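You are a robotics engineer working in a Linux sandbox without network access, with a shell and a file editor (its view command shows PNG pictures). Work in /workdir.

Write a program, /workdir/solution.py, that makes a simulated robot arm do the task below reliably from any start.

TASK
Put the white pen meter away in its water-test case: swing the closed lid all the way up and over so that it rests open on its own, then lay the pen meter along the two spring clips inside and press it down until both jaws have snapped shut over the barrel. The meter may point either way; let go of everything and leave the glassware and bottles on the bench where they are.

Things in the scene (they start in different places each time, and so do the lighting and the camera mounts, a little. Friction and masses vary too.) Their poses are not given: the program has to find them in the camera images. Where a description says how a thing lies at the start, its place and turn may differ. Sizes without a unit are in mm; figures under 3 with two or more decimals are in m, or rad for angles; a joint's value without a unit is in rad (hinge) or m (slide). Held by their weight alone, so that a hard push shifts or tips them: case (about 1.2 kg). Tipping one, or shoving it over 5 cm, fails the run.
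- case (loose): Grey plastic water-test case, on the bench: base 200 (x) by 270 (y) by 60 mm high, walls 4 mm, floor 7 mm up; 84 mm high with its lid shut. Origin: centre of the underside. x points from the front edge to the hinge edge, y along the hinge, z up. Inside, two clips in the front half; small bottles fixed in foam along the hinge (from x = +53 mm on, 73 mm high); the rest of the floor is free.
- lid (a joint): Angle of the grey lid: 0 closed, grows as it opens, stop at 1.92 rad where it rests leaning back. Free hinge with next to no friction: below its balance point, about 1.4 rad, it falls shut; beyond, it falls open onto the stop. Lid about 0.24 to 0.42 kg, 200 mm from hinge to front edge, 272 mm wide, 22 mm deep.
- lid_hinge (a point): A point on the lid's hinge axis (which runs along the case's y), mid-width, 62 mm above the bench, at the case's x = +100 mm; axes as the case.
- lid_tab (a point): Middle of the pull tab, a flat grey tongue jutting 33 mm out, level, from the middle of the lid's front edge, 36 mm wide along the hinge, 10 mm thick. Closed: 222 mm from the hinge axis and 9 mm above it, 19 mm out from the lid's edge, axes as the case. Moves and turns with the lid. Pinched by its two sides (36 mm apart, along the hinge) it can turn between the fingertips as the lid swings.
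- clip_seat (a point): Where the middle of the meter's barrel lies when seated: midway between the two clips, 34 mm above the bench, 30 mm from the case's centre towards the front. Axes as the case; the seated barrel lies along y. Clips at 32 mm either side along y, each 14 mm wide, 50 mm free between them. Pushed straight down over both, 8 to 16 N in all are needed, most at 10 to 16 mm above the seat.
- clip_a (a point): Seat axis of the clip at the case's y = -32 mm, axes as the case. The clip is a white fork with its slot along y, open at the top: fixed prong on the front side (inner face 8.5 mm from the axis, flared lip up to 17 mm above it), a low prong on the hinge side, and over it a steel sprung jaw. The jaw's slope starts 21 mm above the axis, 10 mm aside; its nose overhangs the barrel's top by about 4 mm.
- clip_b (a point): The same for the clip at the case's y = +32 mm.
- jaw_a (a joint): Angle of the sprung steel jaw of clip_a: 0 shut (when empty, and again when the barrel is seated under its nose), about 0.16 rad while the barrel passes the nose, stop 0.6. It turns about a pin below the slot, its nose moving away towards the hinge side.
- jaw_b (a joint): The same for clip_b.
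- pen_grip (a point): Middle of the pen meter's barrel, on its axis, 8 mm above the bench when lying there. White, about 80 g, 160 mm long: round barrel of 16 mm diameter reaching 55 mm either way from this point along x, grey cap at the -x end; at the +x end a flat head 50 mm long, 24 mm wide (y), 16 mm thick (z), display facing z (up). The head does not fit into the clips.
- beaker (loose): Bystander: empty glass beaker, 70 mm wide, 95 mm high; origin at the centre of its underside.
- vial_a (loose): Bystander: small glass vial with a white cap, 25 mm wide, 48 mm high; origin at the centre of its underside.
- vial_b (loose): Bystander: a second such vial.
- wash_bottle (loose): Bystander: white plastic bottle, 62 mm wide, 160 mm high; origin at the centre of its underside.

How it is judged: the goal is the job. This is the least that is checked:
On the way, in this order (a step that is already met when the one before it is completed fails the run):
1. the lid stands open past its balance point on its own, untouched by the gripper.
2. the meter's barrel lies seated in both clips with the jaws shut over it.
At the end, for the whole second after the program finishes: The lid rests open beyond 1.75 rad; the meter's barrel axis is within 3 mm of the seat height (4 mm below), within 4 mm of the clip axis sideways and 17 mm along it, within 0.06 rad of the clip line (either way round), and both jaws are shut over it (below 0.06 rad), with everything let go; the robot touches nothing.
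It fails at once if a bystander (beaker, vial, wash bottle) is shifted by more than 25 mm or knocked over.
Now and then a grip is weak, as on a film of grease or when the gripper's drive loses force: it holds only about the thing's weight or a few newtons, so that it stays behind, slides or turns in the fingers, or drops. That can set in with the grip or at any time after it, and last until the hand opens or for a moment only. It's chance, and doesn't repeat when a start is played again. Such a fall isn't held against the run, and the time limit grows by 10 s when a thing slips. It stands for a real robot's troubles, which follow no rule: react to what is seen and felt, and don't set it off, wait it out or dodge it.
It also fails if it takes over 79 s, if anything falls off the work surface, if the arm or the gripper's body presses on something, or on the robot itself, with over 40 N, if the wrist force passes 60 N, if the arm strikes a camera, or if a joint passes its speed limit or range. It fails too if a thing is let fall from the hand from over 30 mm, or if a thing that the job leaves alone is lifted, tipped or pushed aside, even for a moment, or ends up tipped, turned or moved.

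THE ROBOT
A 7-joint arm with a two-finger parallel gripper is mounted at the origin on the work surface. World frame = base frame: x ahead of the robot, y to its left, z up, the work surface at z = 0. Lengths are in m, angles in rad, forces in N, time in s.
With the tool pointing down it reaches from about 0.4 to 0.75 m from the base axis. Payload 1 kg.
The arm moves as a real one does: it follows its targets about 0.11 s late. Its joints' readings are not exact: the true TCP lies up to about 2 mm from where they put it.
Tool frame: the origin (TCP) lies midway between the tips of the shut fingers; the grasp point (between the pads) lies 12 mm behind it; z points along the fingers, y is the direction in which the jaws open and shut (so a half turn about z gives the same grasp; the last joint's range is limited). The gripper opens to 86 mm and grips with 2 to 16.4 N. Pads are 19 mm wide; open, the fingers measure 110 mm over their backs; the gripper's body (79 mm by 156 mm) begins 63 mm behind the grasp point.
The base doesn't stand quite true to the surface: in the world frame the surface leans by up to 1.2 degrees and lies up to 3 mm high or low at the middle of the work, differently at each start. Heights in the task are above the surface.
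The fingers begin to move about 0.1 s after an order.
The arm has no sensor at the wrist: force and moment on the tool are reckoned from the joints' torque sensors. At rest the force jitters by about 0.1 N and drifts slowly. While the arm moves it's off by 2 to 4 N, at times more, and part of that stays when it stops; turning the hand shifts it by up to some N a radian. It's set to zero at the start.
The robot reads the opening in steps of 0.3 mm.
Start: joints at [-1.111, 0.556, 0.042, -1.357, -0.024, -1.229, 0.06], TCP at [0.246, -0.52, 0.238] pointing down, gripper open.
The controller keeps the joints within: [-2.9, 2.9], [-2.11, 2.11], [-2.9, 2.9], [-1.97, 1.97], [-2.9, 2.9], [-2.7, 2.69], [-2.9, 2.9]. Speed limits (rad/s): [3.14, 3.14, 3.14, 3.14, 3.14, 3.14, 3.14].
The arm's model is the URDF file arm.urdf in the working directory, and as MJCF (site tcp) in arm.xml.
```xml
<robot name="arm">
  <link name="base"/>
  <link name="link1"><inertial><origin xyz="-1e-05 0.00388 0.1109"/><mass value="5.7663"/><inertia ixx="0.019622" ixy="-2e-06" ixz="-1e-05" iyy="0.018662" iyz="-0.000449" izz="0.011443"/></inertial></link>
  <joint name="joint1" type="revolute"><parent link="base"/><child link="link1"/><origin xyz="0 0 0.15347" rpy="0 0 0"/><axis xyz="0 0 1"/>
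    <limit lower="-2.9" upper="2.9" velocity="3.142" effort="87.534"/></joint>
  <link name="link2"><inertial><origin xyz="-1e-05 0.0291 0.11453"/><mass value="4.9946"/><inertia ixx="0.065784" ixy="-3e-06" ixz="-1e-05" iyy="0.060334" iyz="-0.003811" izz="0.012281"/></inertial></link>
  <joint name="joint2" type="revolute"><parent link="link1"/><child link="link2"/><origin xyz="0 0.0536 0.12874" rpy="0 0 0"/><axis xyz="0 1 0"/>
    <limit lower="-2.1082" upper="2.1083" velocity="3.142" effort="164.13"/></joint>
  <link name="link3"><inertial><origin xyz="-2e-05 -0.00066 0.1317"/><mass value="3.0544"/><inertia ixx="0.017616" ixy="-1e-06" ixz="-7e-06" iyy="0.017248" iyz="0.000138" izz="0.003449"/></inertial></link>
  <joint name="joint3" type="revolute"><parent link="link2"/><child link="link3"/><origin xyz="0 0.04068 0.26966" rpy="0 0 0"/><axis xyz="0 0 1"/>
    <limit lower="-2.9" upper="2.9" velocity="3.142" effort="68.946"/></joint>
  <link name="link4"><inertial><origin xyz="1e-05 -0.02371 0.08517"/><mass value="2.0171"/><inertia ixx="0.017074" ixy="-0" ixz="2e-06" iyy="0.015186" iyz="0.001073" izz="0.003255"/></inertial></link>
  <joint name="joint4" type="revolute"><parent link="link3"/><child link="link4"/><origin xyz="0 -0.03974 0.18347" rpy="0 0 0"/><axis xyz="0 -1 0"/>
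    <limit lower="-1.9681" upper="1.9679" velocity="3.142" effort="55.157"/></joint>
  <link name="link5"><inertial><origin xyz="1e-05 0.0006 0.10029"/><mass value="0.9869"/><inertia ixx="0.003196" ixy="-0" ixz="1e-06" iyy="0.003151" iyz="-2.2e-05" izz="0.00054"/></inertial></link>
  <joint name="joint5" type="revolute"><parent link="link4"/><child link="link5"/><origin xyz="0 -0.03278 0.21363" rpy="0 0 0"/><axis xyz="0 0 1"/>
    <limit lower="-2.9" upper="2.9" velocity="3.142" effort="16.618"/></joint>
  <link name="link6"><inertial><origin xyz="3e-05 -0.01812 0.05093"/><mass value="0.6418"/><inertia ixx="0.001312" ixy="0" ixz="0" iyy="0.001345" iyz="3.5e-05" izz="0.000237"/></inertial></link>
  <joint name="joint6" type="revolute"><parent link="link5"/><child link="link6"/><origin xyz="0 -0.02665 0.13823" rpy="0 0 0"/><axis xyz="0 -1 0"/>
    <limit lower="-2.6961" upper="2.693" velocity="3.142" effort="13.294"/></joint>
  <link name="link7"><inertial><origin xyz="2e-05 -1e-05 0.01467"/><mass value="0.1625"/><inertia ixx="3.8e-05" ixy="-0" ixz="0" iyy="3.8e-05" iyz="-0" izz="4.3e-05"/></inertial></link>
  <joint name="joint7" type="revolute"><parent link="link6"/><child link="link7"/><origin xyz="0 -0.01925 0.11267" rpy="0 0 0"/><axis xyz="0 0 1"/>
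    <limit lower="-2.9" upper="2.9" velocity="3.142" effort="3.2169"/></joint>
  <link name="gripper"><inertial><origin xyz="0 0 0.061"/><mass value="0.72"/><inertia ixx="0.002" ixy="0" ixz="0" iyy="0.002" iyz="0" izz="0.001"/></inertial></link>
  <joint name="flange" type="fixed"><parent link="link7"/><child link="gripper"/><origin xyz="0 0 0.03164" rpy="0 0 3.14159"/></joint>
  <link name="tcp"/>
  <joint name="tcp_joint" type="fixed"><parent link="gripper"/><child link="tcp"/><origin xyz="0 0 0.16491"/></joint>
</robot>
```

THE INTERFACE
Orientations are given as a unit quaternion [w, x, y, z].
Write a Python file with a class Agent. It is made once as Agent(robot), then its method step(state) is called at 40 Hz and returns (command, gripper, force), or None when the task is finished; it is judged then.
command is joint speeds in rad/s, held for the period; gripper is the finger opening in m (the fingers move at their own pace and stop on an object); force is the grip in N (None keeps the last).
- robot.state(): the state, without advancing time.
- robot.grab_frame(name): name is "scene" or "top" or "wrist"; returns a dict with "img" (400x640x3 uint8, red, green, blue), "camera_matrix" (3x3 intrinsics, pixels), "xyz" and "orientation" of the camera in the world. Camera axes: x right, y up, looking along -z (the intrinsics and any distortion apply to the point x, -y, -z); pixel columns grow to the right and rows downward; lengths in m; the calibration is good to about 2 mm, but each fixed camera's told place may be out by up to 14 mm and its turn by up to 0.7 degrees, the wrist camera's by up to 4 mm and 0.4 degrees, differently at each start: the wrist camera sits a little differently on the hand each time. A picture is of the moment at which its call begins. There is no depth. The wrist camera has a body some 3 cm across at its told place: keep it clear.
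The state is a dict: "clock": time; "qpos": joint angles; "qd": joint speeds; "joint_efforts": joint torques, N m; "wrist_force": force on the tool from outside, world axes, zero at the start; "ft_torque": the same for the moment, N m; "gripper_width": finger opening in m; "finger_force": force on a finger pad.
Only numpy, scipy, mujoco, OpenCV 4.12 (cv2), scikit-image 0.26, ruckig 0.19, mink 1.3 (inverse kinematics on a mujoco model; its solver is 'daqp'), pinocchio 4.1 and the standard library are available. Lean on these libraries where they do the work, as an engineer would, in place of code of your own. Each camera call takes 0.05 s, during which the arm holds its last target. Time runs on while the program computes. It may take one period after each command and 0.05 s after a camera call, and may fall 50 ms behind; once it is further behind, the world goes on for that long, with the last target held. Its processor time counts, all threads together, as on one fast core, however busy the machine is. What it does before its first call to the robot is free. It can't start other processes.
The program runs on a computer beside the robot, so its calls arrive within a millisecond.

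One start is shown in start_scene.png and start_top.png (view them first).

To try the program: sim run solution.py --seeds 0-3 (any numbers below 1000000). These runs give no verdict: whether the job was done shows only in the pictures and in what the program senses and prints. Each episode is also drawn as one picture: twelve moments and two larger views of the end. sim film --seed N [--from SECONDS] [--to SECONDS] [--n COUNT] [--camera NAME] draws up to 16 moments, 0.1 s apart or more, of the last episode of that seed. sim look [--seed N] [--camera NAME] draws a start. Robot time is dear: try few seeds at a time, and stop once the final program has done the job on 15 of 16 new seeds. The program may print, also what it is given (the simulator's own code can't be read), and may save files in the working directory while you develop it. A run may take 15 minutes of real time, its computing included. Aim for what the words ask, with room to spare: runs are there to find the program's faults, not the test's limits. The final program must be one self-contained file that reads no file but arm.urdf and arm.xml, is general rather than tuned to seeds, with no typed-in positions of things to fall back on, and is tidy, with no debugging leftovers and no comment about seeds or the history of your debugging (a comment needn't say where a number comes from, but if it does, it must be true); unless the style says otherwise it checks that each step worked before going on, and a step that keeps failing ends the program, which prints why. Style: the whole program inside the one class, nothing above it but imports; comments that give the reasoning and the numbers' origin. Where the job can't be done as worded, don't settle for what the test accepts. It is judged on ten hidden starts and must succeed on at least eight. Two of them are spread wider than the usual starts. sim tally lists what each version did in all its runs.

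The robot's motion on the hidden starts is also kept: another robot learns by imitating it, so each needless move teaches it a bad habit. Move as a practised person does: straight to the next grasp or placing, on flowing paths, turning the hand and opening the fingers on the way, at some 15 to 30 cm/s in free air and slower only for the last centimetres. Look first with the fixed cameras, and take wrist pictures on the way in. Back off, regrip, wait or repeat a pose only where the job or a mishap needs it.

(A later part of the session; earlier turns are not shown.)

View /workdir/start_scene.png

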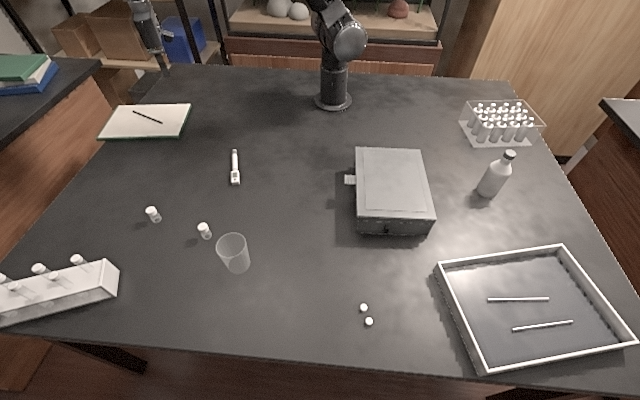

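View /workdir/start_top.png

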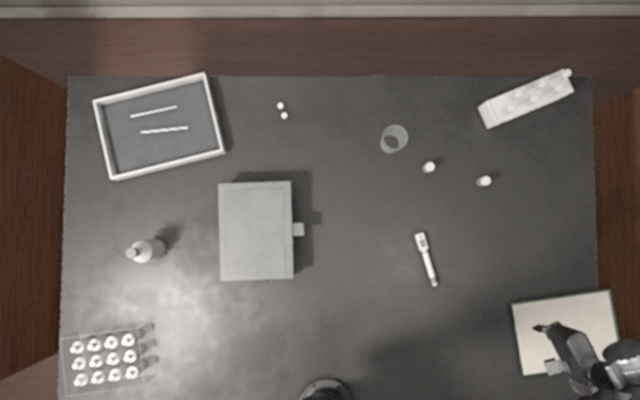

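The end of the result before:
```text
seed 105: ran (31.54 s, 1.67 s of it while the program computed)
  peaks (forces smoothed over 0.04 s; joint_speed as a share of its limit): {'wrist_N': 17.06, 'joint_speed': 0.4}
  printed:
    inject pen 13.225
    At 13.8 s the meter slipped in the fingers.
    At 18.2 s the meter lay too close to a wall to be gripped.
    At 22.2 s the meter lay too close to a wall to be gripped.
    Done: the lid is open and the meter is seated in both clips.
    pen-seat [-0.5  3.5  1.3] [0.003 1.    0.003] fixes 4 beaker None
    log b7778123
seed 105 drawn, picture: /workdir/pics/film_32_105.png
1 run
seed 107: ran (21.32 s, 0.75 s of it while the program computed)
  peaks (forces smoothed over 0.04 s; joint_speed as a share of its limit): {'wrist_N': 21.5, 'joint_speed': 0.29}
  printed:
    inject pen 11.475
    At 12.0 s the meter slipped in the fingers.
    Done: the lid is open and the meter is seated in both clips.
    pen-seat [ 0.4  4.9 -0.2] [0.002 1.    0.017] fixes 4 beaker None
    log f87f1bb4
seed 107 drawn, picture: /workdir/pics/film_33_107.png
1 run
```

```bash
cd /workdir && wc -l solution.py && sed -n 1,380p solution.py
```

```bash
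cd /workdir && sed -n 380,720p solution.py
```

```bash
cd /workdir && sed -n 720,1100p solution.py; cat go.sh; cat wrap.py
```

```text
1021 solution.py
from collections import Counter, deque
from itertools import product
from types import SimpleNamespace

import cv2
import mink
import mujoco
import numpy as np
import ruckig
from scipy.interpolate import BSpline, interp1d
from scipy.spatial.transform import Rotation


class Agent:
    """Opens the water-test case by its tab and snaps the pen meter into the clips.

    The fixed cameras place things to a centimetre or two. On the way in, the wrist camera fits their
    edges to about a millimetre, and its own place on the hand from the finger pads it sees.
    The job is a generator that yields once per control period. A "body" has a position p and a
    rotation R; a "pose" of the hand is [x, y, z, yaw, pitch, roll], upright at zero pitch and roll.
    """

    class GiveUp(Exception):
        """A step keeps failing."""

    # From the task description.
    DT = 0.025
    START = np.array([-1.111, 0.556, 0.042, -1.357, -0.024, -1.229, 0.06])
    FULL_GRIP = 16.4
    PAD_DEPTH = 0.012
    HINGE = np.array([0.100, 0.0, 0.062])
    SEAT = np.array([-0.030, 0.0, 0.034])
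    TAB_WIDTH = 0.036
    RADIUS = 0.008
    BEAKER_RADIUS, BEAKER_HEIGHT = 0.035, 0.095

    # A picture stalls the arm's target for two periods. The two steps before it and the two after it make
    # up for that with these periods' worth of travel. The deviations from steady motion then cancel up to
    # their second moment, so that the arm's own lag smooths them out.
    PICTURE_STRIDES = (0.5, 2.5, 2.5, 0.5)

    CORRECTION_RATE = np.array([0.08] * 3 + [0.6] * 3)  # small beside the speed of travel, so no swerve shows

    BITE = 0.005  # the fingertips reach this far past the barrel's axis, so stay 3 mm off the bench
    BALANCE = 0.004  # the grip is this far towards the heavy head, which then overhangs its clip less
    HOVER = 0.028  # over the seat: the barrel's underside is about level with the top of the jaws
    LID_ANGLE = 1.885  # 8 mm short of the stop, as pushing on the stop would tip the case
    UP = np.array([0.0, 0.0, 1.0])

    def __init__(self, robot):
        self.robot = robot
        cv2.setNumThreads(1)
        model = mujoco.MjModel.from_xml_path("arm.xml")
        self.planned = mink.Configuration(model)
        self.measured = mink.Configuration(model)
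        self.hand_task = mink.FrameTask("tcp", "site", 1.0, 0.2)
        # A weak pull keeps the elbow up, yet lets it swivel aside to reach close to the base.
        self.elbow_task = mink.PostureTask(model, [0, 0, 0.005, 0, 0, 0, 0])
        self.elbow_task.set_target(np.zeros(7))
        self.limits = [mink.ConfigurationLimit(model, gain=0.2, min_distance_from_limits=0.04),
                       mink.VelocityLimit(model, {f"joint{i}": 2.0 for i in range(1, 8)})]
        self.stride = 1.0
        self.touching = False
        self.opening, self.grip = 0.086, self.FULL_GRIP

        # One Kalman filter holds the wrist camera's mount (in the hand's frame), the case and the pen.
        # Each has six rows: shifts along its own axes, then turns about them.
        self.mount, self.case, self.pen = (
            SimpleNamespace(p=np.zeros(3), R=np.eye(3), rows=slice(i, i + 6), fixes=0) for i in (0, 6, 12))
        self.cov = np.eye(18)
        self.guesses = np.random.default_rng(0).uniform(-1, 1, (3000, 6))
        self.guesses[0] = 0

        self.lid_open = self.pen_lost = False
        self.setbacks = Counter()
        self.job = self.run()

    def step(self, state):
        self.sense(state)
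        try:
            next(self.job)
        except StopIteration:
            return None
        except self.GiveUp as reason:
            print("Giving up:", reason)
            return None
        return self.joint_speeds(), self.opening, self.grip

    # ------------------------------------------------------------------ the job

    def run(self):
        self.sent = self.state["qpos"].copy()
        self.planned.update(self.sent)
        # The controller adds the speeds to its start target, from which the arm may have sagged at first.
        self.trim = np.clip(self.sent - self.START, -0.03, 0.03)
        self.target = self.pose_of(self.hand.p, self.hand.R)
        self.survey()
        while not self.pen_seated():
            if not self.lid_open:
                yield from self.open_lid()
            elif self.pen_lost:
                yield from self.search_pen()
            elif self.pen_on_clips():
                yield from self.push_home()
            elif self.pen.fixes and self.wall_gap()[0] < 0.020:
                yield from self.draw_from_wall()
            elif (yield from self.pick_pen()):
                yield from self.clip_pen()
        print("Done: the lid is open and the meter is seated in both clips.")

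    def setback(self, what):
        """Notes a failed step; the fourth failure of the same kind ends the program."""
        self.setbacks[what] += 1
        if self.setbacks[what] >= 4:
            raise self.GiveUp(f"{what}, four times")
        print(f"At {self.state['clock']:.1f} s {what}.")

    def survey(self):
        views = self.view("top"), self.view("scene")
        lid_score, self.case.p, self.case.R = self.scan(views[:1], self.lid_score, 0.084)[0]
        pen_score, self.pen.p, self.pen.R = self.scan(views, self.pen_score, 0.012)[0]
        # In plain view a lid scores about 4.7, and a pen about 15.
        if lid_score < 3 or pen_score < 9:
            raise self.GiveUp("the fixed cameras do not show both the case and the meter")
        self.beaker = self.find_beaker(views)
        self.case.p[2], self.pen.p[2] = 0.0, self.RADIUS
        # The spreads follow the stated errors of the cameras and of the bench's height and lean.
        self.forget(self.case, [0.015, 0.015, 0.005, 0.015, 0.015, 0.03])
        self.forget(self.pen, [0.015, 0.015, 0.006, 0.015, 0.015, 0.06])
        self.forget(self.mount, [0.003] * 3 + [0.007] * 3)
        self.roughly_placed = [body for body in (self.case, self.pen, self.beaker) if body]
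        self.watch_bench()

    def watch_bench(self):
        """Refines the shut case and the pen. The first fix also shows the top camera's error for the rest."""
        view = self.look()
        for body, model in ((self.case, self.lid_edges), (self.pen, self.pen_edges)):
            before = body.p
            if self.track(view, body, model):
                for other in self.roughly_placed:
                    if other is not body:
                        other.p = other.p + (body.p - before) * [1, 1, 0]
                self.roughly_placed = []

    # ------------------------------------------------------------------ the lid

    def open_lid(self):
        # The tab carries about 2 N. A light pinch lets it turn and creep without dragging the case.
        self.opening, self.grip = self.TAB_WIDTH + 0.022, 7.0
        way, lean = min(product((1, -1), (0.0, 0.3, 0.6)), key=lambda choice: self.swing_cost(*choice))
        tab = self.tab_poses(way)[0]
        path = self.curve(self.target, self.above(tab, min(0.16, 0.04 + self.distance(tab))), self.above(tab, 0.03))
        arrived = yield from self.follow(
            [*path, tab], creep=0.012, goal=lambda: self.tab_poses(way)[0], watch=self.watch_bench,
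            abort=lambda: not self.case.fixes and self.distance(tab) < 0.04)
        if not arrived:
            self.setback("the hand could not close in on the tab")
            return (yield from self.review_lid(way))

        zero = self.state["wrist_force"]
        yield from self.close_fingers()
        swung = yield from self.swing(self.tab_poses(way, lean, 40), zero)
        yield from self.open_fingers(self.TAB_WIDTH + 0.026)
        self.forget(self.case, [0.003, 0.003, 0.001, 0.004, 0.004, 0.015])
        self.lid_open = swung
        if not swung:
            self.setback("the tab was lost")
            # Let go below 1 rad (250 mm up) the lid surely falls shut; higher up it may fall either way.
            if self.hand.p[2] > 0.25 - self.PAD_DEPTH:
                yield from self.review_lid(way)

    def swing(self, arc, zero):
        """Follows the arc, yielding along the lid: a few millimetres' error there would lift or drag the case."""
        def give():
            nonlocal slack
            outward = self.case.R @ ((self.local(self.case, self.hand.p) - self.HINGE) * [1, 0, 1])
            outward /= np.linalg.norm(outward)
            # It aims to bear down on the upright lid with 2 N, which is safer than pulling.
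            force = (self.state["wrist_force"] - zero - 2 * self.UP) @ outward
            # 1.5 mm/s for each newton beyond the first, which may be the reading's own error.
            slack = np.clip(slack + 0.0015 * self.DT * (force - np.clip(force, -1, 1)), -0.005, 0.005)
            return np.r_[slack * outward, 0, 0, 0]

        slack = 0.0
        return (yield from self.follow(arc, speed=0.20, give=give, abort=lambda: not self.holds(self.TAB_WIDTH)))

    def tab_poses(self, way, lean=0.0, count=1):
        """Poses along the tab's arc. The pinch is 2 mm out from its middle, to clear the lid's edge."""
        poses = []
        for share in np.linspace(0, 1, count):
            tab = self.HINGE + self.turn("y", share * self.LID_ANGLE) @ [-0.224, 0, 0.009]
            R = self.case.R @ self.turn("y", np.pi - share * lean) * [way, way, 1]
            poses.append(self.pose_of(self.place(self.case, tab) + self.PAD_DEPTH * R[:, 2], R))
        return np.array(poses)

    def swing_cost(self, way, lean):
        """Prefers the camera in front of the lid and a slight lean, unless the arm cannot follow."""
        arc = self.tab_poses(way, lean, 6)
        # From the arm's model: wrist 309 mm behind the TCP, shoulder 282 mm up, 805 mm apart at most.
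        wrists = arc[:, :3] - 0.309 * self.rotation_of(arc)[:, :, 2]
        stretch = np.linalg.norm(wrists - 0.282 * self.UP, axis=1).max()
        last_joint = np.abs(np.arctan2(wrists[:, 1], wrists[:, 0]) - arc[:, 3]).max()
        return 100 * max(stretch - 0.76, 0) + 10 * (last_joint > 2.65) + abs(lean - 0.3) - way

    def review_lid(self, way):
        """Looks down from above the lid's sweep to see whether the case is open."""
        lookout = self.above(self.tab_poses(way)[0], 0.24)
        yield from self.follow(self.curve(self.target, self.above(self.target, 0.06), lookout))
        self.lid_open = self.track(self.look(), self.case, self.inside_edges)

    # ------------------------------------------------------------------ picking up the pen

    def pick_pen(self):
        def watch():
            view = self.look()
            self.track(view, self.pen, self.pen_edges)
            self.track(view, self.case, self.inside_edges)

        def turning(way):
            yaw = self.grasp_pose(way)[3]
            return np.hypot(yaw - self.target[3], yaw - self.seat_pose()[3])

        way = min((1, -1), key=turning)
        # The least lean that leaves 20 mm around the gripper's body, or else the roomiest. Beyond
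        # 0.32 rad its low side would come down to the vials' height.
        lean = max((0, 0.15, -0.15, 0.25, -0.25, 0.32, -0.32),
                   key=lambda angle: min(self.clearance(self.grasp_pose(way, angle)), 0.02))
        sink = 0.009 * abs(lean)  # the low fingertip of a leaning hand rises as it closes
        grasp = self.above(self.grasp_pose(way, lean), sink)
        corners = [self.target, self.above(grasp, min(0.20, 0.02 + self.distance(grasp))), self.above(grasp, 0.04)]
        if self.local(self.case, self.target[:3])[0] > self.HINGE[0]:
            # Still astride the tab: slide off it before turning.
            corners.insert(1, self.target + np.r_[0.03 * self.UP - 0.10 * self.case.R[:, 0], 0, 0, 0])
            corners.insert(1, 0.8 * corners[0] + 0.2 * corners[1])
        in_case = np.all(np.abs(self.local(self.case, self.pen.p)[:2]) < [0.135, 0.170])

        def goal():
            if self.distance(grasp) < 0.2:
                self.opening = 0.022 if self.wall_gap()[0] < 0.028 else 0.028 if lean or in_case else 0.040
            return self.above(self.grasp_pose(way, lean), sink)

        fixes = self.pen.fixes
        arrived = yield from self.follow(
            [*self.curve(*corners), grasp], creep=0.07 if in_case else 0.012, goal=goal, watch=watch,
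            abort=lambda: not (self.pen.fixes > fixes and self.case.fixes) and self.distance(grasp) < 0.015)
        if arrived:
            self.grip = self.FULL_GRIP
            yield from self.close_fingers(sink)
            self.touching = False
            if self.holds(2 * self.RADIUS):
                return True
        yield from self.open_fingers(0.030)
        if self.case.fixes:
            self.lose_pen("the fingers missed the barrel")
        else:
            self.setback("the clips were not seen on the way past")
            yield from self.review_lid(1)
        return False

    def grasp_pose(self, way, lean=0.0):
        """The barrel is round, so the hand may lean about it, biting less to spare the low fingertip."""
        R = self.level(way * self.pen.R[:, 0]) @ self.turn("x", np.pi + lean)
        bite = min(self.BITE, self.RADIUS - 0.016 * abs(lean))
        return self.pose_of(self.place(self.pen, [self.BALANCE, 0, 0]) + bite * R[:, 2], R)

    def clearance(self, pose):
        """Room between the gripper's body and the rims of the case and the beaker; below 0 they overlap."""
        corners = [(x, y, 0.06) for x, y in ((0.1, 0.135), (-0.1, 0.135), (-0.1, -0.135), (0.1, -0.135))]
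        rims = [self.place(self.case, np.linspace(corners[i - 1], corners[i], 20)) for i in range(4)]
        if self.beaker:
            rims.append(self.beaker.p + self.turn("z", np.linspace(0, 2 * np.pi, 24))[:, 0] * self.BEAKER_RADIUS)
        x, y, z = ((np.vstack(rims) - pose[:3]) @ self.rotation_of(pose)).T
        # Heights are known better than places, so room under the body counts double.
        return np.max([np.abs(x) - 0.040, np.abs(y) - 0.078, 2 * (z + 0.075)], axis=0).min()

    def wall_gap(self):
        """Distance from the pen's grip to the nearest wall of the case, and the way straight off that wall."""
        grip = self.local(self.case, self.pen.p)
        if grip[2] > 0.03:  # propped up, so not lying along a wall's foot
            return np.inf, self.UP
        half = np.array([0.098, 0.133, 0])  # to the middle of the 4 mm walls
        nearest = [np.where(np.arange(3) == i, w * half, np.clip(grip, -half, half)) for i in (0, 1) for w in (1, -1)]
        away = min((grip * [1, 1, 0] - point for point in nearest), key=np.linalg.norm)
        return np.linalg.norm(away) - 0.002, self.case.R @ away / np.linalg.norm(away)

    def draw_from_wall(self):
        """No finger fits behind a pen that fell against a wall: one pad hooks its shoulder and draws it out."""
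        def watch():
            view = self.look()
            self.track(view, self.pen, self.pen_edges)
            self.track(view, self.case, self.inside_edges)

        def hover():
            gap, away = self.wall_gap()
            along = np.cross(away, self.UP)
            way = np.sign(along @ self.hand.R[:, 0])
            # The fingertip's back, 19 mm from the TCP, all but touches the wall; a lean keeps the knuckle off it.
            return self.pose_of(self.pen.p + (0.0195 - gap) * away + 0.009 * self.UP,
                                self.level(way * along) @ self.turn("x", np.pi - 0.15 * way))

        self.opening = 0.024
        inward = np.r_[0.012 * self.wall_gap()[1], 0, 0, 0]
        path = [*self.arch(self.above(hover(), 0.05) + inward, max(self.target[2], 0.12)), hover()]
        if (yield from self.follow(path, creep=0.04, goal=hover, watch=watch)):
            gap, away = self.wall_gap()
            zero, lowest = self.state["wrist_force"][2], self.target[2] - 0.010
            self.touching = True
            while self.state["wrist_force"][2] < zero + 2 and self.target[2] > lowest:
                self.target = self.above(self.target, -0.012 * self.DT)
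                yield
            # About 27 mm from the front wall it lies midway between wall and clips.
            end = self.target + np.r_[(0.027 - gap) * away, 0, 0, 0]
            yield from self.follow([self.target, end], speed=0.04, goal=lambda: end)
            self.touching = False
        self.lose_pen("the meter lay too close to a wall to be gripped")

    def lose_pen(self, what):
        self.setback(what)
        self.loosen(self.case, [0.002, 0.002, 0, 0, 0, 0.01])  # the mishap may have nudged it
        self.pen_lost, self.pen.fixes = True, 0

    def search_pen(self):
        """Finds a pen that got away: from just above, else from higher up and at a fresh angle each time."""
        def goal():
            if self.hand.p[2] > 0.065:  # clear of the vials and the rim, the fingers can open out of the way
                self.opening = 0.086
            return lookout

        lookout = self.above(self.target, max(0.13 - self.target[2], 0.04))
        yield from self.follow([self.target, lookout], goal=goal)
        if self.spot_pen(self.look()):
            return
        self.setback("the meter was not found below the hand")
        # The top camera is believed only above 12.5, as its clutter scores up to 12.
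        score, place, _ = self.scan([self.view("top")], self.pen_score, 0.012)[0]
        if score < 12.5:
            place = self.pen.p
        R = self.turn("z", np.arctan2(place[1], place[0]) + (-1) ** sum(self.setbacks.values())) * [1, -1, -1]
        spot = place[:2] - 0.05 * R[:2, 0]
        spot *= np.clip(np.linalg.norm(spot), 0.40, 0.72) / np.linalg.norm(spot)
        yield from self.follow(self.arch(self.pose_of(np.r_[spot, 0.26], R), 0.26))
        self.spot_pen(self.look())

    # ------------------------------------------------------------------ into the clips

    def clip_pen(self):
        def watch():
            view = self.look()
            self.track_held_pen(view)
            self.track(view, self.case, self.inside_edges)

        def hover():
            return self.above(self.placing_pose(), self.HOVER)

        picked = self.target
        # Closing has centred the barrel between the pads and lined it up with them.
        along = self.pen.R[:, 0] @ self.hand.R * [1, 0, 1]
        self.held = SimpleNamespace(p=self.local(self.hand, self.pen.p) * [1, 0, 1], misses=0,
                                    R=self.level(along) * [1, -1, -1])
        # At 160 mm the pen passes well over the beaker.
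        carried = yield from self.follow(self.arch(hover(), 0.16), creep=0.010, run_on=True, goal=hover, watch=watch,
                                         abort=lambda: not self.holds(2 * self.RADIUS) or self.held.misses > 1)
        if carried:
            yield from self.press(self.placing_pose())
            self.pen.p, self.pen.R = self.place(self.hand, self.held.p), self.hand.R @ self.held.R
            yield from self.open_fingers(0.040)
            yield from self.rise_and_check()
            return
        if self.holds(2 * self.RADIUS):
            yield from self.lay_back(picked)
        yield from self.open_fingers(0.036)
        self.lose_pen("the meter slipped in the fingers")

    def seat_pose(self):
        """TCP on the middle of the seat, jaws across it, the camera on the side away from the robot."""
        seat = self.place(self.case, self.SEAT)
        way = np.sign(self.case.R[:, 1] @ seat)
        return self.pose_of(seat, self.case.R[:, [1, 0, 2]] * [way, way, -1])

    def placing_pose(self):
```

```text
    def placing_pose(self):
        """Seats the held pen, the fingers midway between the clips so that both get the same push."""
        seat = self.seat_pose()
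        way = np.sign(self.held.R[0, 0])
        pen_R = self.rotation_of(seat) * [way, -way, -1]
        tcp = self.local(self.held, np.zeros(3))
        tcp[0] -= np.clip(tcp[0], -0.007, 0.007)  # any farther off, the barrel's round end would reach a clip
        return self.pose_of(seat[:3] + pen_R @ tcp, pen_R @ self.held.R.T)

    def press(self, seated):
        """Pushes the barrel firmly onto its seat, then eases off so that the hand does not jump on letting go."""
        zero = np.mean(self.lift_forces)
        while self.target[2] > seated[2] - 0.007:
            left, force = self.hand.p[2] - seated[2], self.state["wrist_force"][2] - zero
            # The jaws need 16 N at most, but far less in the last millimetres: 12 N there is the seat.
            if force > (12 if left < 0.003 else 22):
                break
            height = self.target[2] - self.DT * (0.04 if self.target[2] > seated[2] and force < 12 else 0.02)
            self.target = self.target + 0.2 * (seated - self.target)
            self.target[2], self.touching = height, True
            yield
        for _ in range(4):  # the arm is this many periods behind
            yield
        while self.target[2] < self.hand.p[2] + (0.003 if self.state["wrist_force"][2] - zero > 6 else 0):
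            self.target = self.above(self.target, 0.05 * self.DT)
            yield

    def rise_and_check(self):
        """Withdraws, testing whether the wrist pictures match a pen that lies in the seat."""
        def watch():
            view = self.look()
            self.fit(view, self.pen, self.pen_edges)
            self.mask_pen(view)
            self.fit(view, self.case, self.inside_edges)

        along = self.local(self.case, self.pen.p)[1]
        self.pen.p = self.place(self.case, self.SEAT + [0, along, 0])
        self.pen.R = self.level(self.case.R[:, 1] * np.sign(self.case.R[:, 1] @ self.pen.R[:, 0]))
        self.forget(self.pen, [0.002, 0.0015, 0.0015, 0.01, 0.015, 0.01])
        self.loosen(self.case, [0.0015, 0.0015, 0, 0, 0, 0.005])  # pressing may have nudged it
        yield from self.follow([self.target, self.above(self.target, 0.075)], speed=0.2, watch=watch)
        watch()
        if not self.pen_seated():
            self.spot_pen(self.look())
        if not self.pen_seated():
            self.setback("the meter did not snap into both clips")

    def pen_error(self):
        """The pen's offset from the seat and its direction, both in the case's axes."""
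        return np.abs(self.local(self.case, self.pen.p) - self.SEAT), np.abs(self.pen.R[:, 0] @ self.case.R)

    def pen_seated(self):
        """The task's own tolerances. A barrel that rests on a jaw lies 10 mm or more too high there."""
        offset, axis = self.pen_error()
        return self.pen.fixes and np.all(offset < [0.004, 0.017, 0.003]) and np.hypot(axis[0], axis[2]) < 0.06

    def pen_on_clips(self):
        """Whether the barrel lies in the mouths of both clips, needing only a push."""
        offset, axis = self.pen_error()
        return np.all(offset < [0.007, 0.013, 0.026]) and axis[0] < 0.12 and axis[2] < 0.35

    def push_home(self):
        """Presses on top of the barrel with the shut fingertips, which takes no friction."""
        def hover():
            return self.above(self.seat_pose(), self.RADIUS + self.HOVER)

        self.opening = 0.0
        path = self.curve(self.target, self.above(hover(), 0.02), hover())
        if (yield from self.follow(path, speed=0.15, creep=0.012, run_on=True, goal=hover)):
            yield from self.press(self.above(hover(), -self.HOVER))
        self.touching = False
        yield from self.follow([self.target, self.above(self.target, 0.008)], run_on=True)
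        self.opening = 0.040
        yield from self.rise_and_check()

    def lay_back(self, picked):
        """Lays a pen that has turned in the fingers back where it came from.

        It hangs by its head, up to 93 mm below the grip. The head is set down first, and the hand
        then comes down on an arc about it, with a grip light enough for the barrel to pivot.
        """
        def dropped():
            return self.state["gripper_width"] < self.RADIUS

        head = self.rotation_of(picked)[:, 0] * np.sign(self.held.R[0, 0])
        arc = [picked + np.r_[0.08 * (1 - np.cos(angle)) * head + 0.10 * np.sin(angle) * self.UP, 0, 0, 0]
               for angle in np.linspace(np.pi / 2, 0.03, 20)]
        yield from self.follow(self.arch(arc[0], 0.20), abort=dropped)
        self.grip = 5.0
        yield from self.follow(arc, speed=0.12, abort=dropped)

    # ------------------------------------------------------------------ motion

    def sense(self, state):
        self.state = state
        self.measured.update(state["qpos"])
        site = self.measured.data.site("tcp")
        self.hand = SimpleNamespace(p=site.xpos.copy(), R=site.xmat.reshape(3, 3).copy())

    def joint_speeds(self):
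        """Inverse kinematics to the target, plus a trim for any error that is left at rest in free air."""
        R = mink.SO3.from_matrix(self.rotation_of(self.target))
        self.hand_task.set_target(mink.SE3.from_rotation_and_translation(R, self.target[:3]))
        period = self.stride * self.DT
        speeds = mink.solve_ik(self.planned, [self.hand_task, self.elbow_task], period, "daqp",
                               damping=2e-4, limits=self.limits)
        self.planned.integrate_inplace(speeds, period)
        self.stride = 1.0
        if not self.touching and np.abs([speeds, self.state["qd"]]).max() < 0.02:
            self.trim = np.clip(self.trim + 2.0 * self.DT * (self.planned.q - self.state["qpos"]), -0.03, 0.03)
        command = np.clip((self.planned.q + self.trim - self.sent) / self.DT, -2.5, 2.5)
        self.sent = self.sent + command * self.DT
        return command

    def follow(self, path, speed=0.27, creep=0.0, run_on=False, goal=None, give=None, watch=None, abort=None):
        """Moves along a list of poses. Returns False if abort() or a bump cut the move short.

        watch() takes a picture every 0.55 s, and every 0.25 s within 16 cm of the end. The path is
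        eased over to end at the latest goal(), and displaced at once by give().
        """
        at, duration = self.timed(np.array(path), speed, creep, run_on)
        time, waited, steps = 0.0, 0, []
        shift = eased = self.target - path[0]
        self.lift_forces = deque([self.state["wrist_force"][2]], maxlen=12)
        while time < duration + 0.5:
            self.lift_forces.append(self.state["wrist_force"][2])
            # 12 N is three times the force reading's usual error on the move.
            bumped = min(self.lift_forces[-1], self.lift_forces[-2]) > self.lift_forces[0] + 12
            if (abort and abort()) or (bumped and not self.touching and self.target[2] < self.hand.p[2]):
                self.target[2] = max(self.target[2], self.hand.p[2])
                return False
            waited += 1
            if watch and time < duration - 0.1 and waited >= (8 if self.distance(path[-1]) < 0.16 else 20):
                waited, steps = 0, list(self.PICTURE_STRIDES)
            if len(steps) == 2:
                watch()
            if steps:
                self.stride = steps.pop(0)
            period = self.stride * self.DT
            time += period
            correction = ((goal() - path[-1] if goal else 0) - eased) / 0.1
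            eased = eased + np.clip(correction, -self.CORRECTION_RATE, self.CORRECTION_RATE) * period
            shift = shift + (eased - shift) * period / 0.1
            self.target = at(time) + shift + (give() if give else 0)
            yield
            if time > duration and (run_on or not goal or np.linalg.norm(self.hand.p - goal()[:3]) < 0.003):
                break
        return True

    def timed(self, path, speed, creep, run_on):
        """Jerk-limited timing, at 5 cm/s over the last `creep` metres. Returns pose(time) and the duration."""
        # Turns count as travel, which keeps the hand's yaw below 2 rad/s.
        legs = np.linalg.norm(np.diff(path, axis=0) * [1, 1, 1, 0.15, 0.25, 0.25], axis=1) + 1e-9
        pose = interp1d(np.r_[0, np.cumsum(legs)], path, axis=0, fill_value="extrapolate")
        length, last = legs.sum(), 0.04 * run_on
        stages = [(max(length - creep, length / 2), speed, 0.05), (length, 0.05, last)] if creep else [(length, speed, last)]
        move = ruckig.InputParameter(1)
        # Braking is the gentler, so that the arm has steadied by the time it arrives.
        move.max_acceleration, move.min_acceleration, move.max_jerk = [0.4 if self.touching else 0.8], [-0.4], [6.0]
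        times, places = [0.0], [0.0]
        for end, top, leaving in stages:
            move.target_position, move.max_velocity, move.target_velocity = [end], [top], [leaving]
            stage = ruckig.Trajectory(1)
            ruckig.Ruckig(1).calculate(move, stage)
            moments = np.linspace(0, stage.duration, 100)[1:]
            times += list(times[-1] + moments)
            places += [stage.at_time(moment)[0][0] for moment in moments]
            move.current_position, move.current_velocity = [end], [leaving]
        return lambda time: pose(np.interp(time, times, places)), times[-1]

    @staticmethod
    def curve(*corners):
        """A smooth path from the first pose to the last that cuts the corners between."""
        knots = np.r_[0, 0, np.linspace(0, 1, len(corners) - 1), 1, 1]
        return BSpline(knots, np.array(corners), 2)(np.linspace(0, 1, 120))

    def arch(self, end, height):
        """Straight up for a quarter of the climb, over at the given height, and likewise down."""
        rise, fall = (max(height - pose[2], 0) for pose in (self.target, end))
        return [self.target, *self.curve(self.above(self.target, rise / 4), self.above(self.target, rise),
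                                         self.above(end, fall), self.above(end, fall / 4)), end]

    def close_fingers(self, sink=0.0):
        """Closes until the grip has built up, lowering the hand by `sink` meanwhile."""
        self.opening = 0.0
        self.touching = True
        for tick in range(40):
            if tick < 4:
                self.target = self.above(self.target, -sink / 4)
            yield
            if self.state["finger_force"] > 0.8 * self.grip or self.state["gripper_width"] < 0.004:
                break

    def open_fingers(self, opening):
        """Waits only until the pads have come free; they open the rest on the way."""
        self.opening = opening
        free = min(opening - 0.002, self.state["gripper_width"] + 0.002)
        for _ in range(40):
            yield
            if self.state["gripper_width"] > free:
                break
        self.touching = False

    def holds(self, width):
        return abs(self.state["gripper_width"] - width) < 0.003

    def distance(self, pose):
        return np.linalg.norm(self.target[:3] - pose[:3])

    # ------------------------------------------------------------------ geometry

    @staticmethod
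    def pose_of(p, R):
        """The yaw is kept within half a turn of the bearing from the base, as is the last joint."""
        yaw, pitch, roll = Rotation.from_matrix(R * [1, -1, -1]).as_euler("ZYX")
        bearing = np.arctan2(p[1], p[0])
        return np.r_[p, bearing + (yaw - bearing + np.pi) % (2 * np.pi) - np.pi, pitch, roll]

    @staticmethod
    def rotation_of(pose):
        return Rotation.from_euler("ZYX", pose[..., 3:]).as_matrix() * [1, -1, -1]

    @staticmethod
    def turn(axis, angle):
        return Rotation.from_euler(axis, np.asarray(angle)[..., None]).as_matrix().squeeze()

    @classmethod
    def level(cls, along):
        """The rotation with x along the given direction, y level and z upward."""
        across = np.cross(cls.UP, along)
        R = np.column_stack([along, across, np.cross(along, across)])
        return R / np.linalg.norm(R, axis=0)

    @staticmethod
    def above(pose, height):
        return pose + [0, 0, height, 0, 0, 0]

    @staticmethod
    def place(body, points):
        return body.p + np.asarray(points) @ body.R.T

    @staticmethod
    def local(body, points):
        return (points - body.p) @ body.R

    @staticmethod
    def nudge(body, twist):
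        body.p = body.p + body.R @ twist[:3]
        body.R = body.R @ Rotation.from_rotvec(twist[3:]).as_matrix()

    @staticmethod
    def project(view, points):
        rays = (points - view.p) @ (view.R @ view.K.T)
        return rays[..., :2] / np.maximum(rays[..., 2:], 0.01)

    # ------------------------------------------------------------------ coarse search in plan views

    def view(self, name):
        self.sense(self.robot.state())
        frame = self.robot.grab_frame(name)
        R = Rotation.from_quat(frame["orientation"], scalar_first=True).as_matrix() * [1, -1, -1]
        grey = cv2.cvtColor(frame["img"], cv2.COLOR_RGB2GRAY).astype(np.float32)
        return SimpleNamespace(p=np.array(frame["xyz"]), R=R, K=frame["camera_matrix"], rgb=frame["img"], grey=grey)

    @staticmethod
    def plan(view, centre, R, size):
        """The picture redrawn on a level plane about `centre`, in 4 mm cells along the axes of R."""
        axes = 0.004 * R[:, :2]
        H = view.K @ view.R.T @ np.c_[axes, centre - axes.sum(axis=1) * size / 2 - view.p]
        return cv2.warpPerspective(view.grey, H, (size, size), flags=cv2.INTER_LINEAR | cv2.WARP_INVERSE_MAP,
                                   borderMode=cv2.BORDER_REPLICATE)

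    @staticmethod
    def beside(plan, x, y):
        """For each cell inside a margin of 40, the value x and y cells away from it."""
        return plan[40 + y:y - 40, 40 + x:x - 40]

    def scan(self, views, score, height, centre=(0.55, 0.0), size=330):
        """Distinct (score, position, rotation) of a shape, best first; by default over the arm's whole reach.

        The first view gives the place. A further view may have the shape hidden, so it only adds what
        it scores within 36 mm of there beyond 13, about the most that the clutter scores as a pen.
        """
        peaks = []
        for R in self.turn("z", np.radians(np.arange(0, 180, 4))):
            maps = [score(self.plan(view, np.r_[centre, height], R, size)) for view in views]
            for way, (first, *others) in zip((1, -1), zip(*maps)):
                support = sum(np.maximum(cv2.dilate(other, np.ones((19, 19))) - 13, 0) for other in others)
                _, peak, _, cell = cv2.minMaxLoc(first + support)
                place = np.r_[centre, height] + 0.004 * R[:, :2] @ np.add(cell, 40 - size / 2)
                peaks.append((peak, place, R * [way, way, 1]))
        distinct = []
        for peak, place, R in sorted(peaks, key=lambda found: -found[0])[:40]:
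            if all(np.linalg.norm(place - p) > 0.02 or R[:, 0] @ Q[:, 0] < 0.9 for _, p, Q in distinct):
                distinct.append((peak, place, R))
        return distinct

    def lid_score(self, plan):
        """Edges round a plain rectangle of 50 by 68 cells, and round a tab on one long side or the other."""
        at = self.beside
        gx, gy = (np.clip(cv2.Sobel(plan, -1, *order, scale=1 / 64), -1, 1) for order in ((1, 0), (0, 1)))
        long, short, tip, flank = (np.sqrt(np.abs(cv2.blur(g, box)))
                                   for g, box in ((gx, (1, 61)), (gy, (45, 1)), (gx, (1, 7)), (gy, (5, 1))))
        clutter = cv2.blur(np.abs(gx) + np.abs(gy), (43, 61))
        lid = at(long, -25, 0) + at(long, 25, 0) + at(short, 0, -34) + at(short, 0, 34) - 2 * at(clutter, 0, 0)
        return [lid + (at(tip, -34 * w, 0) + at(flank, -30 * w, 4) + at(flank, -30 * w, -4)) / 3 for w in (1, -1)]

    def pen_score(self, plan):
        """An unbroken bright ridge that ends where the pen does and widens at the head, either way round."""
        at = self.beside
        soft = cv2.blur(plan, (3, 3))
        ridge = np.sqrt(np.maximum(soft - np.maximum(np.roll(soft, 5, 0), np.roll(soft, -5, 0)), 0))
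        scores = []
        for w in (1, -1):
            body = np.minimum.reduce([at(ridge, x * w, 0) for x in (-6, -2, 2, 6, 10, 24)])
            beyond = np.maximum(at(ridge, -18 * w, 0), at(ridge, 31 * w, 0))
            head = sum(at(plan, a * w, y) - at(plan, b * w, y) for a, b in ((20, -8), (23, -11)) for y in (-2, 2))
            scores.append(body - beyond + np.sqrt(np.maximum(head, 0)) / 4)
        return scores

    def stray_pen_score(self, plan):
        """A lenient score for a pen partly hidden or over white: each light-to-dark step counts on its own."""
        at = self.beside
        sides = [(x, 1, 3) for x in (-5, 0, 5, 9)] + [(x, 2, 5) for x in (15, 23)]
        steps = [((x, w * inner), (x, w * outer)) for x, inner, outer in sides for w in (1, -1)]
        steps += [((-6, 0), (-9, 0)), ((-13, 0), (-10, 0)), ((-13, 0), (-16, 0)), ((25, 0), (29, 0))]
        return [sum(np.sqrt(np.clip(at(plan, w * a, b) - at(plan, w * c, d), 0, 80)) for (a, b), (c, d) in steps)
                for w in (1, -1)]

    def find_beaker(self, views):
        """The middle of the beaker's rim if it is within 170 mm of the pen, else None.

        Glare can hide glass from one camera, so both are asked. Each measures from where it sees the
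        pen, which cancels most of its own error.
        """
        directions = self.turn("z", np.linspace(0, 2 * np.pi, 24, endpoint=False))[:, 0]
        offsets = np.array([(x, y, 0) for x, y in product(np.arange(-0.17, 0.17, 0.005), repeat=2)
                            if 0.05 ** 2 < x * x + y * y < 0.17 ** 2])
        best, beaker = 0.55, None
        for view in views:
            pen = self.scan([view], self.pen_score, 0.012, self.pen.p[:2], 104)[0][1]
```

```text
            pen = self.scan([view], self.pen_score, 0.012, self.pen.p[:2], 104)[0][1]
            rims = np.r_[pen[:2], self.BEAKER_HEIGHT] + offsets[:, None]
            inner, outer, bench = (
                self.sample(view.grey, self.project(view, rims + (self.BEAKER_RADIUS + d) * directions))
                for d in (-0.003, 0.005, 0.013))
            # A step at the rim counts only by what it exceeds the bench's own shading.
            step = np.sign(inner - outer) * np.clip((np.abs(inner - outer) - np.abs(outer - bench)) / 6, 0, 1)
            scores = np.abs(step.mean(axis=1))
            if scores.max() > best:
                best = scores.max()
                beaker = SimpleNamespace(p=np.r_[self.pen.p[:2], self.BEAKER_HEIGHT] + offsets[scores.argmax()])
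        return beaker

    # ------------------------------------------------------------------ edge models
    # Each gives rows of [point, direction, signed, group] in the body's frame, for a camera at `eye`.
    # A signed edge is brighter to the left of its direction. Groups 1 and 2 pin a body down
    # between them, so each has to match if in view; group 0 only counts towards the total.

    @staticmethod
    def lines(*segments, signed=1, mirrored=False):
        rows = []
        for start, end, count in segments:
            run = np.subtract(end, start)
            group = signed * (1 if run[0] else 2)
            rows += [[*(start + run * (i + 0.5) / count), *(run / np.linalg.norm(run)), signed, group]
                     for i in range(count)]
        rows = np.array(rows)
        return np.vstack([rows, rows * [1, -1, 1, -1, 1, -1, 1, 1]]) if mirrored else rows

    def pad_edges(self, _eye):
        """Outline of the pads and fingertips, as measured in calibrated wrist pictures."""
        y = self.state["gripper_width"] / 2 + 0.0003
        return self.lines(((0.007, y, 0), (-0.008, y, 0), 3),
                          ((-0.0093, y, -0.002), (-0.0093, y, -0.024), 4),
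                          ((-0.0093, y, -0.0255), (-0.0093, y + 0.003, -0.0255), 1),
                          ((0.0095, y + 0.003, 0), (0.0095, y + 0.0065, 0), 1), signed=0, mirrored=True)

    def lid_edges(self, _eye):
        """Top faces of the shut lid and of its tab, from the task's figures."""
        return self.lines(((0.100, 0, 0.084), (0.100, 0.134, 0.084), 5),
                          ((0.098, 0.136, 0.084), (-0.101, 0.136, 0.084), 12),
                          ((-0.103, 0.134, 0.084), (-0.103, 0.025, 0.084), 7),
                          ((-0.108, 0.018, 0.076), (-0.134, 0.018, 0.076), 3),
                          ((-0.136, 0.016, 0.076), (-0.136, 0, 0.076), 2), mirrored=True)

    def inside_edges(self, eye):
        """The white plate under the clips and the white card beside it, as measured in wrist pictures."""
        segments = []
        for x0, x1, y0, y1, z in ((-0.055, -0.005, -0.050, 0.050, 0.009), (-0.0945, -0.0605, -0.105, 0.005, 0.008)):
            corners = [(x0, y0, z), (x1, y0, z), (x1, y1, z), (x0, y1, z)]
            segments += [(corners[i - 1], corners[i], 4 if i % 2 else 8) for i in range(4)]
        edges = self.lines(*segments)
        # Leave out what the walls hide: the line of sight has to pass inside the rim.
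        return edges[np.all(np.abs(self.at_rim(edges[:, :3], eye)[:, :2]) < [0.092, 0.127], axis=1)]

    @staticmethod
    def at_rim(points, eye):
        """Where the lines of sight to the points pass the height of the case's rim."""
        return points + (eye - points) * (0.06 - points[..., 2:]) / (eye[2] - points[..., 2:])

    def pen_edges(self, eye):
        """The pen's outline, and its grey band and ring where wrist pictures showed them along the barrel."""
        axis = np.array([1.0, 0, 0])
        near = np.r_[0, eye[1:]] / np.linalg.norm(eye[1:])
        side = np.cross(near, axis)
        # The head's outline is formed by whichever of its long edges are seen farthest to either side.
        corners = np.array(list(product([0], (-0.011, 0.011), (-0.007, 0.007))))
        spread = corners @ side / (np.linalg.norm(eye[1:]) - corners @ near)
        tip = np.cross(eye + 0.047 * axis, side)
        along = [[*(x * axis + w * self.RADIUS * side), *(-w * axis), x > -0.0285, 0]
                 for x in np.linspace(-0.042, 0.040, 10) for w in (1, -1)]
        along += [[*(x * axis + corners[np.argmax(w * spread)] + w * 0.001 * side), *(-w * axis), 1, 0]
                  for x in (0.065, 0.080, 0.095) for w in (1, -1)]
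        across = [[*(x * axis + self.RADIUS * near), *(w * side), 1, group]
                  for x, w, group in ((-0.048, 1, 1), (-0.0285, -1, 1), (0.045, 1, 2), (0.048, -1, 2))]
        across += [[*(-0.0473 * axis + self.RADIUS * tip / np.linalg.norm(tip)), *-side, 1, 1],
                   [*(0.1045 * axis + 0.005 * near * np.sign(0.105 - eye[0])), *side, 1, 2]]
        return np.array(along + 2 * across)  # the few cross edges count twice

    # ------------------------------------------------------------------ wrist camera

    def look(self):
        """A wrist picture, its pose corrected by the pads, with the fingers, their slides and the palm masked out."""
        view = self.view("wrist")
        view.grey = cv2.GaussianBlur(view.grey, (0, 0), 0.8)
        view.free = np.pad(np.ones_like(view.grey[8:, 8:], np.uint8), 4)
        twist = self.measured.get_frame_jacobian("tcp", "site") @ self.state["qd"]
        view.velocity, view.spin = twist.reshape(2, 3) @ self.hand.R.T
        if not self.mount.fixes:
            self.find_pads(view)
        self.aim(view)
        y = self.state["gripper_width"] / 2
        if self.opening > 0.03 and abs(2 * y - self.opening) < 0.001:
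            self.fit(view, self.hand, self.pad_edges, carried=True)
        for w in (1, -1):
            self.mask(view, self.hand, (-0.012, 0.012), (w * (y - 0.001), w * (y + 0.012)), (0.001, -0.08))
            self.mask(view, self.hand, (-0.012, 0.013), (w * y, w * 0.12), (-0.072, -0.09))
        self.mask(view, self.hand, (0, 0.038), (-0.078, 0.078), (-0.11,))
        return view

    def aim(self, view):
        view.p, view.R = self.place(self.hand, self.mount.p), self.hand.R @ self.mount.R

    def outline(self, view, body, *box):
        pixels = self.project(view, self.place(body, list(product(*box))))
        return cv2.convexHull(np.rint(pixels).astype(np.int32))

    def mask(self, view, body, *box):
        cv2.fillConvexPoly(view.free, self.outline(view, body, *box), 0)

    def mask_pen(self, view):
        self.mask(view, self.pen, (-0.058, 0.055), (-0.011, 0.011), (-0.004, 0.004))
        self.mask(view, self.pen, (0.053, 0.108), (-0.014, 0.014), (-0.008, 0.008))

    def find_pads(self, view):
        """Starts the mount from the told pose, shifted so that the pads fall on the orange in the picture."""
        self.mount.p, self.mount.R = self.local(self.hand, view.p), self.hand.R.T @ view.R
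        rgb = view.rgb.astype(np.float32)
        orange = np.clip((rgb[..., 0] - rgb[..., 2]) / (rgb[..., 0] + 20), 0.1, 0.3)
        drawn = np.zeros_like(orange)
        y = self.state["gripper_width"] / 2
        for w in (1, -1):
            pad = self.outline(view, self.hand, (-0.009, 0.009), (w * y, w * (y + 0.003)), (0, -0.0255))
            cv2.fillConvexPoly(drawn, pad, 1)
        left, top, width, height = cv2.boundingRect(drawn.astype(np.uint8))
        template, window = (image[top - m:top + height + m, left - m:left + width + m]
                            for image, m in ((drawn, 6), (orange, 26)))
        shift = np.subtract(cv2.minMaxLoc(cv2.matchTemplate(window, template, cv2.TM_CCOEFF_NORMED))[3], 20)
        self.nudge(self.mount, np.r_[-shift * 0.15 / view.K[0, 0], 0, 0, 0, 0])  # the pads are 0.15 m away
        self.mount.fixes = 1

    def forget(self, body, spread):
        self.cov[body.rows, :] = self.cov[:, body.rows] = 0
        self.loosen(body, spread)
        body.fixes = 0

    def loosen(self, body, spread):
        self.cov[body.rows, body.rows] += np.diag(np.square(spread))

    def in_view(self, view, body, model):
        edges = model(self.local(body, view.p))
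        if len(edges):
            edges = edges[self.sample(view.free, self.trace(view, body, edges)[0]) > 0]
        return len(edges) >= 20 and all(np.sum(edges[:, 7] == group) >= 4 for group in (1, 2))

    def track(self, view, body, model):
        """Updates a body at rest. If it is not where expected, it is sought within 35 mm and 0.08 rad."""
        # The arm's own error changes as it moves, so older pictures have to count for less.
        self.loosen(body, [0.0003] * 3 + [0.001] * 3)
        if not self.in_view(view, body, model):
            return False
        if body.fixes and self.fit(view, body, model):
            return True
        before = body.p, body.R, self.cov.copy()
        self.loosen(body, [0.003, 0.003, 0, 0, 0, 0.02])
        self.align(view, body, model, [0.035, 0.035, 0, 0, 0, 0.08])
        if self.fit(view, body, model, share=0.65):
            return True
        body.p, body.R, self.cov = before
        return False

    def track_held_pen(self, view):
        """Follows small creep of the pen in the fingers, and counts pictures in which it is not held well."""
        self.pen.p, self.pen.R = self.place(self.hand, self.held.p), self.hand.R @ self.held.R
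        self.forget(self.pen, [0.0015, 0.0002, 0.0004, 0.001, 0.01, 0.002])
        self.held.misses += 1
        # The share is low because the barrel's sides vanish over the white plate.
        seen = self.fit(view, self.pen, self.pen_edges, share=0.3, carried=True)
        if not seen:
            self.align(view, self.pen, self.pen_edges, [0.008, 0, 0.005, 0, 0.35, 0])
            seen = self.fit(view, self.pen, self.pen_edges, share=0.55, carried=True)
        if seen:
            self.held.p = self.local(self.hand, self.pen.p) * [1, 0, 1]
            self.held.R = self.level(self.pen.R[:, 0] @ self.hand.R * [1, 0, 1]) * [1, -1, -1]
            if abs(self.held.p[0]) < 0.016 and abs(self.held.R[2, 0]) < 0.35:
                self.held.misses = 0
        self.mask_pen(view)

    def spot_pen(self, view):
        """Seeks the pen anywhere in a wrist picture: on the bench, on the clips or leaning on the case."""
        starts = [(self.pen.p, self.level(self.pen.R[:, 0] * [1, 1, 0]), True)]
        starts += [(self.place(self.case, self.SEAT + 0.012 * self.UP), self.level(w * self.case.R[:, 1]), True)
                   for w in (1, -1)]
        # The axis is 8 mm up on the bench, 15 mm on the case's floor and 68 mm on its rim.
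        for height, propped in ((0.011, False), (0.030, True), (0.060, True)):
            sightings = self.scan([view], self.stray_pen_score, self.case.p[2] + height, self.hand.p[:2], 200)
            starts += [(p, R, propped) for _, p, R in sightings[:4 if propped else 8]]
        last_known, matches = (self.pen.p, self.pen.R), []
        for self.pen.p, self.pen.R, propped in starts:
            span = np.array([0.015, 0.005, 0.018, 0, 0.5, 0.12] if propped else [0.015, 0.005, 0.005, 0, 0.04, 0.08])
            self.align(view, self.pen, self.pen_edges, span)
            score = self.align(view, self.pen, self.pen_edges, 0.4 * span)
            matches.append((score * (1 if propped else 1.05), self.pen.p, self.level(self.pen.R[:, 0]), span))
        for _, self.pen.p, self.pen.R, span in sorted(matches, key=lambda match: -match[0]):
            self.forget(self.pen, np.maximum(0.3 * span, 0.003))
            if self.could_be_pen(view) and self.fit(view, self.pen, self.pen_edges, share=0.62, least=20):
                self.pen_lost = False
                return True
        (self.pen.p, self.pen.R), self.pen_lost = last_known, True
        return False

    def could_be_pen(self, view):
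        """Both ends in view and above the bench, and a barrel that is white all along next to its grey band."""
        ends = self.place(self.pen, [(-0.05, 0, 0), (0.10, 0, 0)])
        # The row of white bottles along the hinge looks much like a pen, and would hide one behind it.
        x, y, _ = self.at_rim(self.local(self.case, self.pen.p), self.local(self.case, view.p))
        if 0.05 < x < 0.11 and abs(y) < 0.135 and self.pen.p[2] < 0.07:
            return False
        barrel, band = (self.sample(view.grey, self.project(view, self.place(self.pen, np.outer(xs, [1, 0, 0]))
                                                            + self.RADIUS * self.UP))
                        for xs in (np.linspace(-0.024, 0.040, 20), np.linspace(-0.044, -0.032, 5)))
        return (self.in_view(view, self.pen, self.pen_edges) and ends[:, 2].min() > self.case.p[2] - 0.008
                and np.percentile(barrel, 25) > 1.1 * np.median(band))

    # ------------------------------------------------------------------ fitting edges

    @staticmethod
    def sample(image, pixels):
        grid = pixels.reshape(len(pixels), -1, 2).astype(np.float32)
        return cv2.remap(image, grid, None, cv2.INTER_LINEAR).reshape(pixels.shape[:-1] + image.shape[2:])

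    def trace(self, view, body, edges):
        """Where the edge points fall in the picture, with unit vectors along them and to their left."""
        pixels = self.project(view, self.place(body, edges[:, :3]))
        along = self.project(view, self.place(body, edges[:, :3] + 1e-4 * edges[:, 3:6])) - pixels
        along /= np.linalg.norm(along, axis=1, keepdims=True) + 1e-12
        return pixels, along, along[:, ::-1] * [1, -1]

    def align(self, view, body, model, span):
        """Moves a body to the best of many trial poses within ever smaller spans, and returns its contrast."""
        for count, scale, gap in ((3000, 1, 2.5), (600, 0.3, 2), (400, 0.1, 1.5)):
            eye = self.local(body, view.p)
            edges = model(eye)
            if not len(edges):
                return 0
            twists = self.guesses[:count] * span * scale
            twists[:, :2] += twists[:, 2:3] * eye[:2] / eye[2]  # heights are tried along the line of sight
            turned = edges[:, :3] @ Rotation.from_rotvec(-twists[:, 3:]).as_matrix()
            pixels = self.project(view, self.place(body, turned + twists[:, None, :3]))
            step = gap * self.trace(view, body, edges)[2]
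            contrast = self.sample(view.grey, pixels + step) - self.sample(view.grey, pixels - step)
            contrast = np.where(edges[:, 6], contrast, np.abs(contrast))
            scores = (np.sqrt(np.maximum(contrast, 0)) * self.sample(view.free, pixels)).sum(axis=1)
            self.nudge(body, twists[scores.argmax()])
        return scores.max()

    def find_edges(self, view, body, edges, reach):
        """The strongest step within `reach` pixels across each edge point."""
        pixels, along, normal = self.trace(view, body, edges)
        offsets = np.arange(-reach - 1, reach + 1.1, 0.25)
        strips = (pixels[:, None, None] + normal[:, None, None] * offsets[:, None, None]
                  + along[:, None, None] * np.arange(-2, 3)[:, None])
        # The pads can be as bright as the bench, so they are told by colour.
        profile = np.atleast_3d(self.sample(view.rgb if body is self.hand else view.grey, strips).mean(axis=2))
        contrast = profile[:, 8:] - profile[:, :-8]
        contrast = np.where(edges[:, 6, None, None], contrast, np.abs(contrast)).mean(axis=2)
        miss = offsets[4:-4][contrast.argmax(axis=1)]
        visible = self.sample(view.free, pixels) > 0
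        found = visible & (contrast.max(axis=1) > 8) & (np.abs(miss) < reach)
        return pixels, normal, miss, found, visible

    def fit(self, view, body, model, share=0.45, least=8, carried=False):
        """Iterated Kalman update from a body's edges; undone unless enough of those in view agree."""
        edges = model(self.local(body, view.p))
        if len(edges) < least:
            return False
        bodies = (self.mount, self.case, self.pen)
        before = [(b.p, b.R) for b in bodies]
        prior, moved = np.linalg.inv(self.cov), np.zeros(18)
        noise = 1.5 if body is self.hand else 0.7  # in pixels
        for reach in (3, 3, 2, 2) if carried else (6, 4, 3, 3, 3):
            pixels, normal, miss, found, visible = self.find_edges(view, body, edges, reach)
            points = self.place(body, edges[:, :3])
            rays = self.local(view, points)
            # Pixels across the edge per metre that the point moves, in the camera's axes.
            slope = np.c_[view.K[0, 0] * normal, -np.sum(normal * (pixels - view.K[:2, 2]), axis=1)] / rays[:, 2:]
            # In dim light a moving edge is smeared, by about 0.04 s of travel, so slow pictures count most.
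            passing = (view.velocity + np.cross(view.spin, points - self.hand.p)) @ view.R
            smear = 0 if carried else 0.04 * np.abs(np.sum(slope * passing, axis=1))
            J = np.zeros((len(edges), 18))
            J[:, self.mount.rows] = -np.c_[slope, np.cross(rays, slope)]
            if body is not self.hand:
                slope = slope @ view.R.T @ body.R
                J[:, body.rows] = np.c_[slope, np.cross(edges[:, :3], slope)]
            weight = found / (1 + (miss / (reach / 4 + smear / 4)) ** 2) / (noise ** 2 + smear ** 2)
            information = prior + J.T * weight @ J
            change = np.linalg.solve(information, J.T * weight @ miss - prior @ moved)
            moved += change
            for b in bodies:
                self.nudge(b, change[b.rows])
            self.aim(view)
        agree = found & (np.abs(miss) < 1.3 + smear / 6)
        groups = [agree[visible & (edges[:, 7] == group)] for group in (1, 2)]
        if agree.sum() < max(least, share * visible.sum()) or any(len(g) > 3 and g.mean() < 0.35 for g in groups):
            for b, pose in zip(bodies, before):
                b.p, b.R = pose
            self.aim(view)
            return False
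        self.cov = np.linalg.inv(information)
        if body is not self.hand:
            body.fixes += 1
        return True
#!/bin/bash
cat solution.py wrap.py $2 > dev.py; sim run dev.py --seeds $1 | tee last.txt
python - <<'P'
import re,os
t=open('last.txt').read()
for b in re.split(r'(?m)^seed ',t)[1:]:
    m=re.search(r'log (\S+)',b)
    if m:
        import pickle,cv2
        L,F=pickle.load(open(f'data/r_{m[1]}.pkl','rb'));os.remove(f'data/r_{m[1]}.pkl')
        for f in F:f.update(rgb=cv2.imdecode(f['rgb'],1),fits=[x[:-1]+(cv2.imdecode(x[-1],0),) for x in f['fits']])
        pickle.dump((L,F),open(f'data/s{b.split(":")[0]}.pkl','wb'))
P

import pickle as _pk, time as _tm
_Base = Agent
class Agent(_Base):
    def __init__(s, robot):
        super().__init__(robot); s.L=[]; s.F=[]; s.fits=[]; s.id=__import__('os').urandom(4).hex()
    def view(s,name):
        v=super().view(name); s.F.append(dict(name=name,st=s.state,rgb=v.rgb,p=v.p,R=v.R,K=v.K,hand=(s.hand.p,s.hand.R),fits=[],opening=s.opening,cov=s.cov.copy(),pre=[(b.p,b.R,b.fixes) for b in (s.mount,s.case,s.pen)])); return v
    def fit(s,view,body,edges,*a,**k):
        ok=super().fit(view,body,edges,*a,**k)
        n='pad' if body is s.hand else 'case' if body is s.case else 'pen'
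        s.F[-1]['fits'].append((n,ok,edges(s.local(body,view.p)),body.p,body.R,view.p,view.R,view.free.copy()))
        return ok
    def step(s,st):
        try: o=super().step(st)
        except Exception:
            import traceback; print(traceback.format_exc()); o=None
        if o is None or st['clock']>78.5:
            print('pen-seat',((s.local(s.case,s.pen.p)-s.SEAT)*1e3).round(1),s.pen_error()[1].round(3),'fixes',s.pen.fixes,'beaker',s.beaker);print('log',s.id); [f.update(rgb=cv2.imencode('.jpg',f['rgb'],[1,98])[1],fits=[x[:-1]+(cv2.imencode('.png',x[-1])[1],) for x in f['fits']]) for f in s.F if f['rgb'].ndim==3]; _pk.dump((s.L,s.F),open(f'data/r_{s.id}.pkl','wb'))
        else: s.L.append((s.state,s.target.copy(),s.hand.p,s.trim.copy(),o,s.hand.R))
        return o
```

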